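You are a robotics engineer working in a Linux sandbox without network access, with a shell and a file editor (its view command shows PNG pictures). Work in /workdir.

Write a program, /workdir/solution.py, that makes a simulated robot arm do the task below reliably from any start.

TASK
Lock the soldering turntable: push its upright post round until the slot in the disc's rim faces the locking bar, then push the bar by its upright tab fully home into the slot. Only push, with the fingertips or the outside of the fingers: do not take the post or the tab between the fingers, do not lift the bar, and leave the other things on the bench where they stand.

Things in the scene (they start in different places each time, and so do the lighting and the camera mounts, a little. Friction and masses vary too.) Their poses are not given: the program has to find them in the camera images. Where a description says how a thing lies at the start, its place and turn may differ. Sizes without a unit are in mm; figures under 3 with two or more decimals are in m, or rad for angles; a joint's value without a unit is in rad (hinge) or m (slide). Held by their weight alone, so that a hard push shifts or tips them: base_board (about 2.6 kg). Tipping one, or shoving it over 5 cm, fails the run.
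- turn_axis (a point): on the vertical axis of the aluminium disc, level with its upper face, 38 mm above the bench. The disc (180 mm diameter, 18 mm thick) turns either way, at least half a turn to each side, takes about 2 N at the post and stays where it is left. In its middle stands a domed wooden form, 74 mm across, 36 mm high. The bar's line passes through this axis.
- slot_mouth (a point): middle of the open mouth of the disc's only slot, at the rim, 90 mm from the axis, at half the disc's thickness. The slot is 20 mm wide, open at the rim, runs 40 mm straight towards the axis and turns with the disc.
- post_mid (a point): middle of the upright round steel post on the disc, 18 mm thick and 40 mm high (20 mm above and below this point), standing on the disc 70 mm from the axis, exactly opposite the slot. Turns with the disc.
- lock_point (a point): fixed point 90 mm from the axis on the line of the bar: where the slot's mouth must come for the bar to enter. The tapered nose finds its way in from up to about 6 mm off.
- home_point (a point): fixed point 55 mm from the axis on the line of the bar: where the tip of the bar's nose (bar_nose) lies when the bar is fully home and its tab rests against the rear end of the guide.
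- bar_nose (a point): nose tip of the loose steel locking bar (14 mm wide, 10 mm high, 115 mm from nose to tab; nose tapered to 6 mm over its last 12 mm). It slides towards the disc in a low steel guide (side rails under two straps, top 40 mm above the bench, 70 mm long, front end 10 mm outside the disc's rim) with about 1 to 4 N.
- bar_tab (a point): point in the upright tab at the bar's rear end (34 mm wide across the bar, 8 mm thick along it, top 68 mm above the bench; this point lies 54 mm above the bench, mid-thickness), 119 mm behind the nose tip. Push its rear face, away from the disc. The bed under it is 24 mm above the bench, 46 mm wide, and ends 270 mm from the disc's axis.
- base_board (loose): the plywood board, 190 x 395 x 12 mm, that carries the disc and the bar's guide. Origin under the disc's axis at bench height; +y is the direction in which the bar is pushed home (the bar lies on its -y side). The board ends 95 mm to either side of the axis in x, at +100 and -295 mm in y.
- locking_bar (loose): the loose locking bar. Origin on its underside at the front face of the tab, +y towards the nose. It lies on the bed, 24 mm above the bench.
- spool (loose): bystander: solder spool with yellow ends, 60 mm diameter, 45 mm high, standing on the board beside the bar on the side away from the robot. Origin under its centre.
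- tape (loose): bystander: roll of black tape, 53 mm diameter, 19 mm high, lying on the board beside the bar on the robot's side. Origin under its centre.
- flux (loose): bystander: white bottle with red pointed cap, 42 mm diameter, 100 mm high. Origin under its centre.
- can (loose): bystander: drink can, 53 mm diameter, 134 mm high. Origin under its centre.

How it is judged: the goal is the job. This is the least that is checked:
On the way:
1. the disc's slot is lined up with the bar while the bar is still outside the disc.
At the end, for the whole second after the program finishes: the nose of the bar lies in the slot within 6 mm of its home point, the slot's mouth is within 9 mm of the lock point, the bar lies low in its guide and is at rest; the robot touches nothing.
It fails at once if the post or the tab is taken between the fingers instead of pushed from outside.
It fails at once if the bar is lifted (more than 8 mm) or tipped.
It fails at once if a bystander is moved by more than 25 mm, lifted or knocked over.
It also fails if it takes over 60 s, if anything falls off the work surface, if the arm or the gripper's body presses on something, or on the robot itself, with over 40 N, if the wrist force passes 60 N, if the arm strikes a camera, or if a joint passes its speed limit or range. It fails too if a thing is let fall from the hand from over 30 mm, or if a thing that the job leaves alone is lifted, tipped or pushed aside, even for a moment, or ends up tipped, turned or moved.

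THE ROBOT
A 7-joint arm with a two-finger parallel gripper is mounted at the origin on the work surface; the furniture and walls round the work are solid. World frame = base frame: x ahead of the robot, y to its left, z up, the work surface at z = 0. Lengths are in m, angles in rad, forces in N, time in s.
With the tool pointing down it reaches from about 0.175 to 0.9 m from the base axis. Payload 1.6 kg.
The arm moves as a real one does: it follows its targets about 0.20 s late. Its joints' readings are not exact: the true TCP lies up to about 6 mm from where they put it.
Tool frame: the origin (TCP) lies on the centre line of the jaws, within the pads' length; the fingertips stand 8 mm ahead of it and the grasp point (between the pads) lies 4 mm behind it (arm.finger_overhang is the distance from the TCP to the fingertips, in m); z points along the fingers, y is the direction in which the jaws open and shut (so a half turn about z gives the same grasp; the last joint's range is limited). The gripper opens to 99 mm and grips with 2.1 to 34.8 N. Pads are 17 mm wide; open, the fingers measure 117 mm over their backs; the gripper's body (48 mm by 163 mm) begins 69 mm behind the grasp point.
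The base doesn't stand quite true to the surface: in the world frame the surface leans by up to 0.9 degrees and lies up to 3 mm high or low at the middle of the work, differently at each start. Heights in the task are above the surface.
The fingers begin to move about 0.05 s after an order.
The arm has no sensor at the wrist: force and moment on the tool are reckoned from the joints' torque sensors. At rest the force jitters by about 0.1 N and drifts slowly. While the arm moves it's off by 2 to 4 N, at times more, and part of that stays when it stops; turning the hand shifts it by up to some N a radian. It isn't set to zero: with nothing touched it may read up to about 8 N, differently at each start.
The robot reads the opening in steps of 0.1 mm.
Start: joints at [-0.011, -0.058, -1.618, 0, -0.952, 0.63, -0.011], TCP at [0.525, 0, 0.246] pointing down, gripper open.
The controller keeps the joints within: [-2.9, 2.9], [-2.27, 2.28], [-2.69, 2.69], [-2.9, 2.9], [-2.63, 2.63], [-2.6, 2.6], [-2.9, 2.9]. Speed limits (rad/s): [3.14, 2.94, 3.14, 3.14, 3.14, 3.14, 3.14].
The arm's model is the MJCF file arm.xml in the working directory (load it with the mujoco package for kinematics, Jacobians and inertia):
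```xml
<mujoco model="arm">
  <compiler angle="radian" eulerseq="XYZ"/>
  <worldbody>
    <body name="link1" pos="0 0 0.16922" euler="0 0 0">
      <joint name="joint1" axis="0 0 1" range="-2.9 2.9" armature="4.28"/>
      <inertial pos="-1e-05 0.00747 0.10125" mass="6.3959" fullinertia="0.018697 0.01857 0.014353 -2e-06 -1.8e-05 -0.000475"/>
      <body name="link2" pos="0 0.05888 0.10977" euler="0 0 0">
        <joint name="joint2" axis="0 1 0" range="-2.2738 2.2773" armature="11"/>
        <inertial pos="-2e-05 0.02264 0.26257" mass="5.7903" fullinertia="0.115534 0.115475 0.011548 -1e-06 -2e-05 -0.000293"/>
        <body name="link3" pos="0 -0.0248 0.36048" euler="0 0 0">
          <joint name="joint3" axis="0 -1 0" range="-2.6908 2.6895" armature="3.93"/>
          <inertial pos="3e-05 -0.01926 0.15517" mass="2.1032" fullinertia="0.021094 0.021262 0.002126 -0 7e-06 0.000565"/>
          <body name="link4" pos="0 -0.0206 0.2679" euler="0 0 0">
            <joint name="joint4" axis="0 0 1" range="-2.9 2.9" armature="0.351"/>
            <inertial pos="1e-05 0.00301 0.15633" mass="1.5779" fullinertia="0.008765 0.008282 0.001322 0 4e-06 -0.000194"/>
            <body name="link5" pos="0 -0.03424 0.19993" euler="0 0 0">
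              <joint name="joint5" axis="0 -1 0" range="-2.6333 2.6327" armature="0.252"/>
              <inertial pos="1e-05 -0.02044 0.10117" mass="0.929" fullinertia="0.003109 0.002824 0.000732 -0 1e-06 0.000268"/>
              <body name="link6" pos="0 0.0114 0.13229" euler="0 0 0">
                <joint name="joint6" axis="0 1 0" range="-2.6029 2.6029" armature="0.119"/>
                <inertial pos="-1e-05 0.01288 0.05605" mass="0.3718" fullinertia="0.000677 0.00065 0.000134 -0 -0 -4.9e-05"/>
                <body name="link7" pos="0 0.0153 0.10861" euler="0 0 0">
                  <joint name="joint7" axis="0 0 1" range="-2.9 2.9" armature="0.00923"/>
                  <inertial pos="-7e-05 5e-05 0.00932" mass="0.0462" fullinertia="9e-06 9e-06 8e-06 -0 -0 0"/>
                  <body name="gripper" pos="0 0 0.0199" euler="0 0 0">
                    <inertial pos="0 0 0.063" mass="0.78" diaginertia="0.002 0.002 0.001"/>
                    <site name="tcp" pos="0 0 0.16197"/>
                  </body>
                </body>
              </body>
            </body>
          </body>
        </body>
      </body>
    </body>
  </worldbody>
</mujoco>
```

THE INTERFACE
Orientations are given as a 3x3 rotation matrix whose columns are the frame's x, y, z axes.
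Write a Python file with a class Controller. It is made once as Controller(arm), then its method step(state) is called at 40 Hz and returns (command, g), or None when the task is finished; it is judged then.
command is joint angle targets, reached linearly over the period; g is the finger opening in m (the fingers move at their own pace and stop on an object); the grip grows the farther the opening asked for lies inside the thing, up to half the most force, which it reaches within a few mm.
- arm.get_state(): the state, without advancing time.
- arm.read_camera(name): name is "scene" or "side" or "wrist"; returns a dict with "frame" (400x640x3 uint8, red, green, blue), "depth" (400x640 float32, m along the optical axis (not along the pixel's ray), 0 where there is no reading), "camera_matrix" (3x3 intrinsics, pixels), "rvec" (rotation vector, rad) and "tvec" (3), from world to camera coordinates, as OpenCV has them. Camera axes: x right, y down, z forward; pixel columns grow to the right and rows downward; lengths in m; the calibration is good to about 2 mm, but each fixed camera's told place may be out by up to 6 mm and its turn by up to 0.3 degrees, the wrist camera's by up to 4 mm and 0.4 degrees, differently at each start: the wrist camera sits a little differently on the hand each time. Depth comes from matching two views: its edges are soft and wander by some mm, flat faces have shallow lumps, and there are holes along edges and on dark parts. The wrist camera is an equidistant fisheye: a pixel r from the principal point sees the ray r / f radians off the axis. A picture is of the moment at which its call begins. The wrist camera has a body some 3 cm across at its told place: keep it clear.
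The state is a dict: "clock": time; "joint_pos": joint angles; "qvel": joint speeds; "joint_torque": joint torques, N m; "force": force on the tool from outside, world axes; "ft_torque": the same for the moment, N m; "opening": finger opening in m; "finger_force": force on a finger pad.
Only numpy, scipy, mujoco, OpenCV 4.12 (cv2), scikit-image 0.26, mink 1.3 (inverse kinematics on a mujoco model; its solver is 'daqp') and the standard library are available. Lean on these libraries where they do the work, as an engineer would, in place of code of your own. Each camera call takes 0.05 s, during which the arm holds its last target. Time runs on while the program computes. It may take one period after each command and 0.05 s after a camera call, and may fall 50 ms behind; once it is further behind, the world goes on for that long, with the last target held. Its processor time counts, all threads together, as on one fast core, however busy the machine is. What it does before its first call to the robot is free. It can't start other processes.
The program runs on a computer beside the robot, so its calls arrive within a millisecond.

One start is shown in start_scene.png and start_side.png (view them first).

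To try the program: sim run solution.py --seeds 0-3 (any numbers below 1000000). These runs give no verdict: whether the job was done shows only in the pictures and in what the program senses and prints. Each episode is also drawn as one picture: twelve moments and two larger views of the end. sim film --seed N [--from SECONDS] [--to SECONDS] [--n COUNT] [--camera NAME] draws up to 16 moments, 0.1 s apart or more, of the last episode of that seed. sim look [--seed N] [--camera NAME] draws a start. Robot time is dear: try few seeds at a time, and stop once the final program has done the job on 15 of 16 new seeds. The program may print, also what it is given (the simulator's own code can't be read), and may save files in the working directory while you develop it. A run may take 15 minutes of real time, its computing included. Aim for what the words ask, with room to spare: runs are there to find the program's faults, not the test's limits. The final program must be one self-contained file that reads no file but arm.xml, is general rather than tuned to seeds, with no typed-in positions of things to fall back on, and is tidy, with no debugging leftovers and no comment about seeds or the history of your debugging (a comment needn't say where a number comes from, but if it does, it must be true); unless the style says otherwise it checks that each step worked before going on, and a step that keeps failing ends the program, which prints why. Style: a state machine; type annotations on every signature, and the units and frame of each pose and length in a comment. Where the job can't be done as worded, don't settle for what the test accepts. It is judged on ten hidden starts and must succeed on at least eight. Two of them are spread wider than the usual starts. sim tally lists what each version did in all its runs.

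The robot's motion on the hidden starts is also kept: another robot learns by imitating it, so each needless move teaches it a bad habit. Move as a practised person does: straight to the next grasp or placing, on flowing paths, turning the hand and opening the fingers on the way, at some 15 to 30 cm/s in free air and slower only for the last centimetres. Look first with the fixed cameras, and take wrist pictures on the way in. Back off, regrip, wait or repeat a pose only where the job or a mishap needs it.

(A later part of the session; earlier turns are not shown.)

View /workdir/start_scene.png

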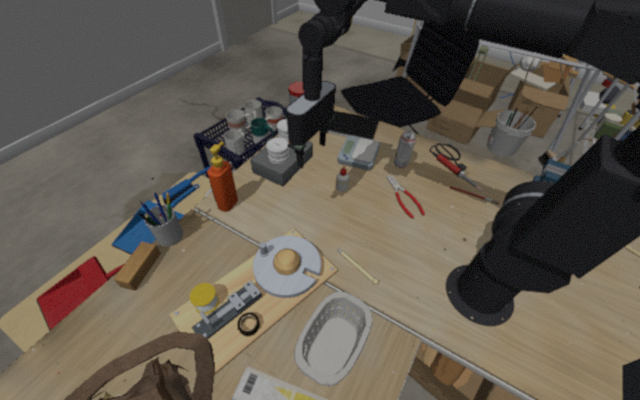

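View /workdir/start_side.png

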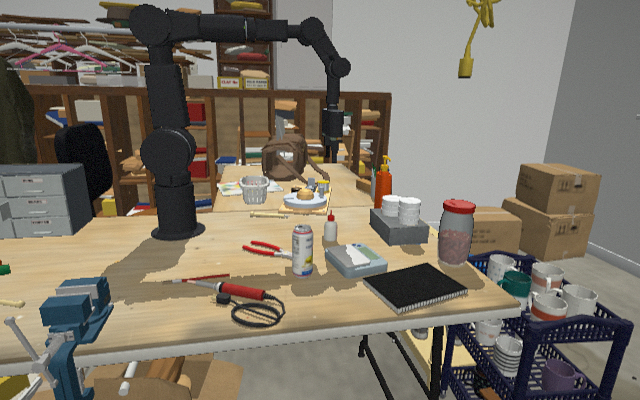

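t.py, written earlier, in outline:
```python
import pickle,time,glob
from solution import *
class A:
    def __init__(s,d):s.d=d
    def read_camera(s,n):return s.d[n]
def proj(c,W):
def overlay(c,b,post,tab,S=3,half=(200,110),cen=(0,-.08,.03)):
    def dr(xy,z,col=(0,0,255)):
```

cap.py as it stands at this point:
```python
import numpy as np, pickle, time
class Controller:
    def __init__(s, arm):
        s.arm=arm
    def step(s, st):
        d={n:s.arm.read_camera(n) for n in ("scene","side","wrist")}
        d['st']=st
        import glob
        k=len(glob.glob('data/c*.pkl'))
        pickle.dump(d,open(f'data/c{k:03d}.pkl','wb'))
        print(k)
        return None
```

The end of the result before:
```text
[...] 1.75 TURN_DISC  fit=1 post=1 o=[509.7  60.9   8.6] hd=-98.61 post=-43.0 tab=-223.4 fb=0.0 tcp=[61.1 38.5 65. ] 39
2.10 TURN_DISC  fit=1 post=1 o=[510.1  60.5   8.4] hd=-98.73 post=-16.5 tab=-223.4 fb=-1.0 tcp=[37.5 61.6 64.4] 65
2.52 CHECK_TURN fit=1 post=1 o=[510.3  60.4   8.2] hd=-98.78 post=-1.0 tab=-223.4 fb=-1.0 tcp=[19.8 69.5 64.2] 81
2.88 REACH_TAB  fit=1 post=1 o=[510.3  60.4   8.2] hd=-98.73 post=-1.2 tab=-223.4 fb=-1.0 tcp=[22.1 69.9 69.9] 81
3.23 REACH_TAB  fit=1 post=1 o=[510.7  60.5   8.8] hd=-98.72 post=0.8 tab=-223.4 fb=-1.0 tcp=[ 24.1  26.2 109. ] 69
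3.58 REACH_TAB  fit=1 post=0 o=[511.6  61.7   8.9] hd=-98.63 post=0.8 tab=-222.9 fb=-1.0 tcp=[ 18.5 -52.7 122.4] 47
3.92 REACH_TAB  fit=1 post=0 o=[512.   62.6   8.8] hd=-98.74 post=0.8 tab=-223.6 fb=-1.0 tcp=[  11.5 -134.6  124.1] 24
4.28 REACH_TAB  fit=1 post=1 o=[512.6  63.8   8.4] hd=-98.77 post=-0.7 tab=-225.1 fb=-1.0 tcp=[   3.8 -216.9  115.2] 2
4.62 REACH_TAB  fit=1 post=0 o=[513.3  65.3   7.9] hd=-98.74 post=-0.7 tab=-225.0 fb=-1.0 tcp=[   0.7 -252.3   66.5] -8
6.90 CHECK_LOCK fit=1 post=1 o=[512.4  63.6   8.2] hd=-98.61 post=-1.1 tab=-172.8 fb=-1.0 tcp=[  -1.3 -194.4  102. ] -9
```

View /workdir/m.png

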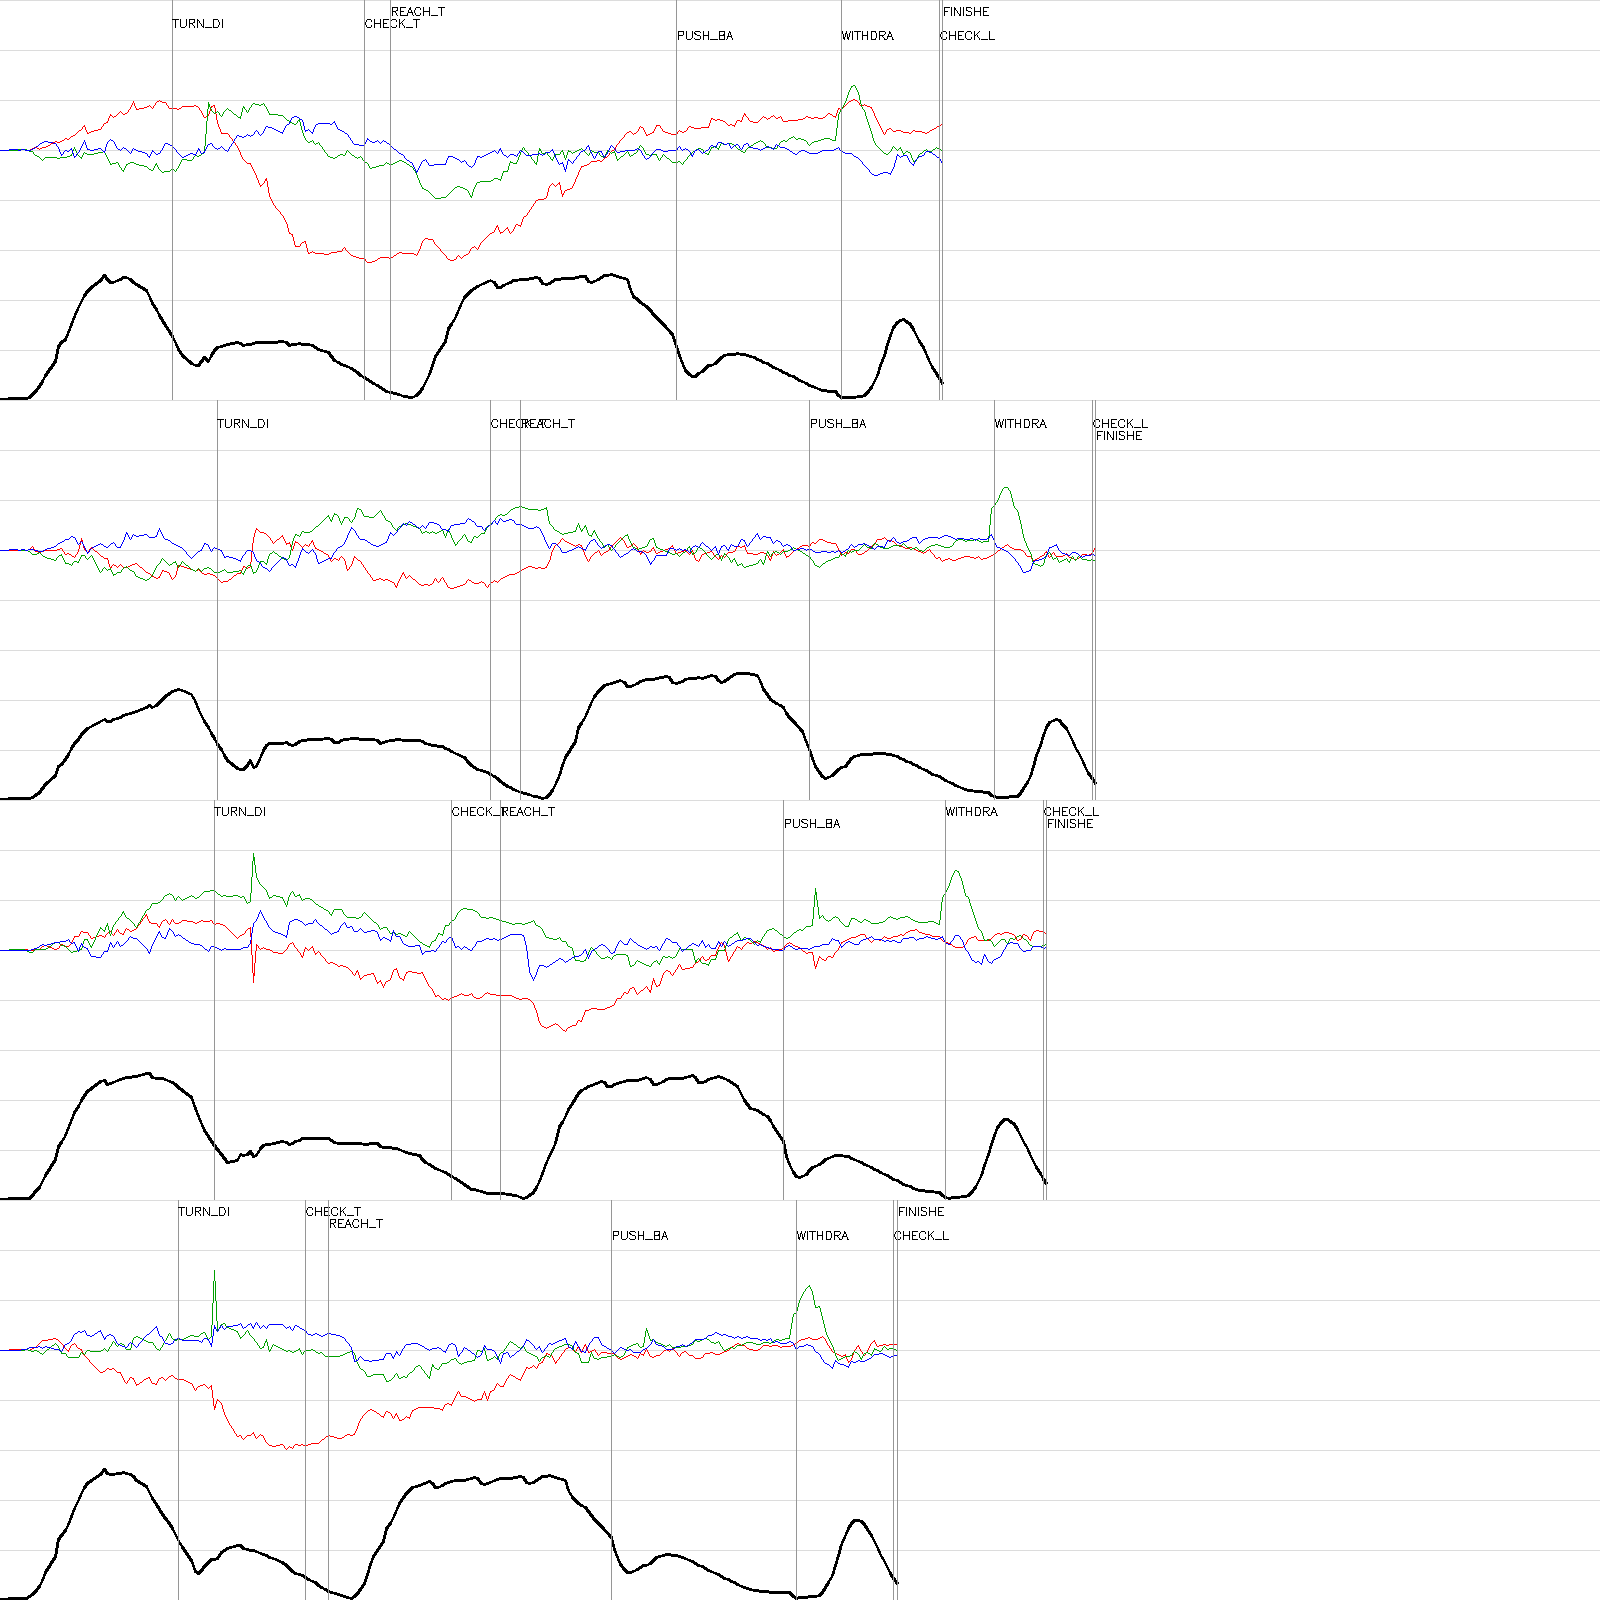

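```bash
cd /workdir; cat > ob2.py <<'E'
from t import *
from types import SimpleNamespace
ims=[]
for k in range(8):
    d=pickle.load(open(f'data/c{k:03d}.pkl','rb'));cl=DepthCamera(A(d),'scene').read();b,p=find_fixture(cl)
    c=Controller(SimpleNamespace(finger_overhang=.008));c.target=np.array([.525,0,.246,0,0])
    c.obstacles=find_obstacles(cl,b);c.seen=c.steered=Estimate(b,p,-.243,0.);c.begin_reach_post()
    print(k,b.origin,len(c.obstacles),c.lean,min(clearance(c.post_pose(a,0),c.obstacles) for a in np.linspace(p,0,30)))
    O=np.vstack([find_obstacles(cl,Board(np.array([x,y,0.]),b.turn)) for x in (.47,.6) for y in(-.08,.1)])
    im=np.zeros((500,480,3),'u1')
    for q in O:cv2.circle(im,(int((.55-q[1])*500),int((.95-q[0])*600)),1,tuple(map(int,cv2.applyColorMap(np.uint8([[min(q[2]/.25*255,255)]]),cv2.COLORMAP_TURBO)[0,0])),-1)
    cv2.circle(im,(int((.55-b.origin[1])*500),int((.95-b.origin[0])*600)),48,(255,255,255));ims.append(im)
cv2.imwrite('m.png',np.vstack([np.hstack(ims[:4]),np.hstack(ims[4:])]))
E
python ob2.py
```

View /workdir/m.png

```text
0 [ 0.484  -0.048   0.0034] 620 0.0 0.15070475327948232
1 [ 0.528  0.104 -0.007] 243 -0.0 0.11236751844045414
2 [ 0.536   0.032  -0.0045] 846 0.0 0.10723395462383646
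3 [ 0.5359  0.144  -0.0007] 541 -0.0 0.1319279101287918
4 [0.5    0.004  0.0063] 344 0.0 0.15717255280231604
5 [0.536  0.04   0.0064] 677 -0.0 0.059102887626521675
6 [0.512  0.064  0.0052] 1 0.0 0.13967772897725197
7 [ 0.556   0.108  -0.0062] 923 -0.0 0.032577651676323094
```

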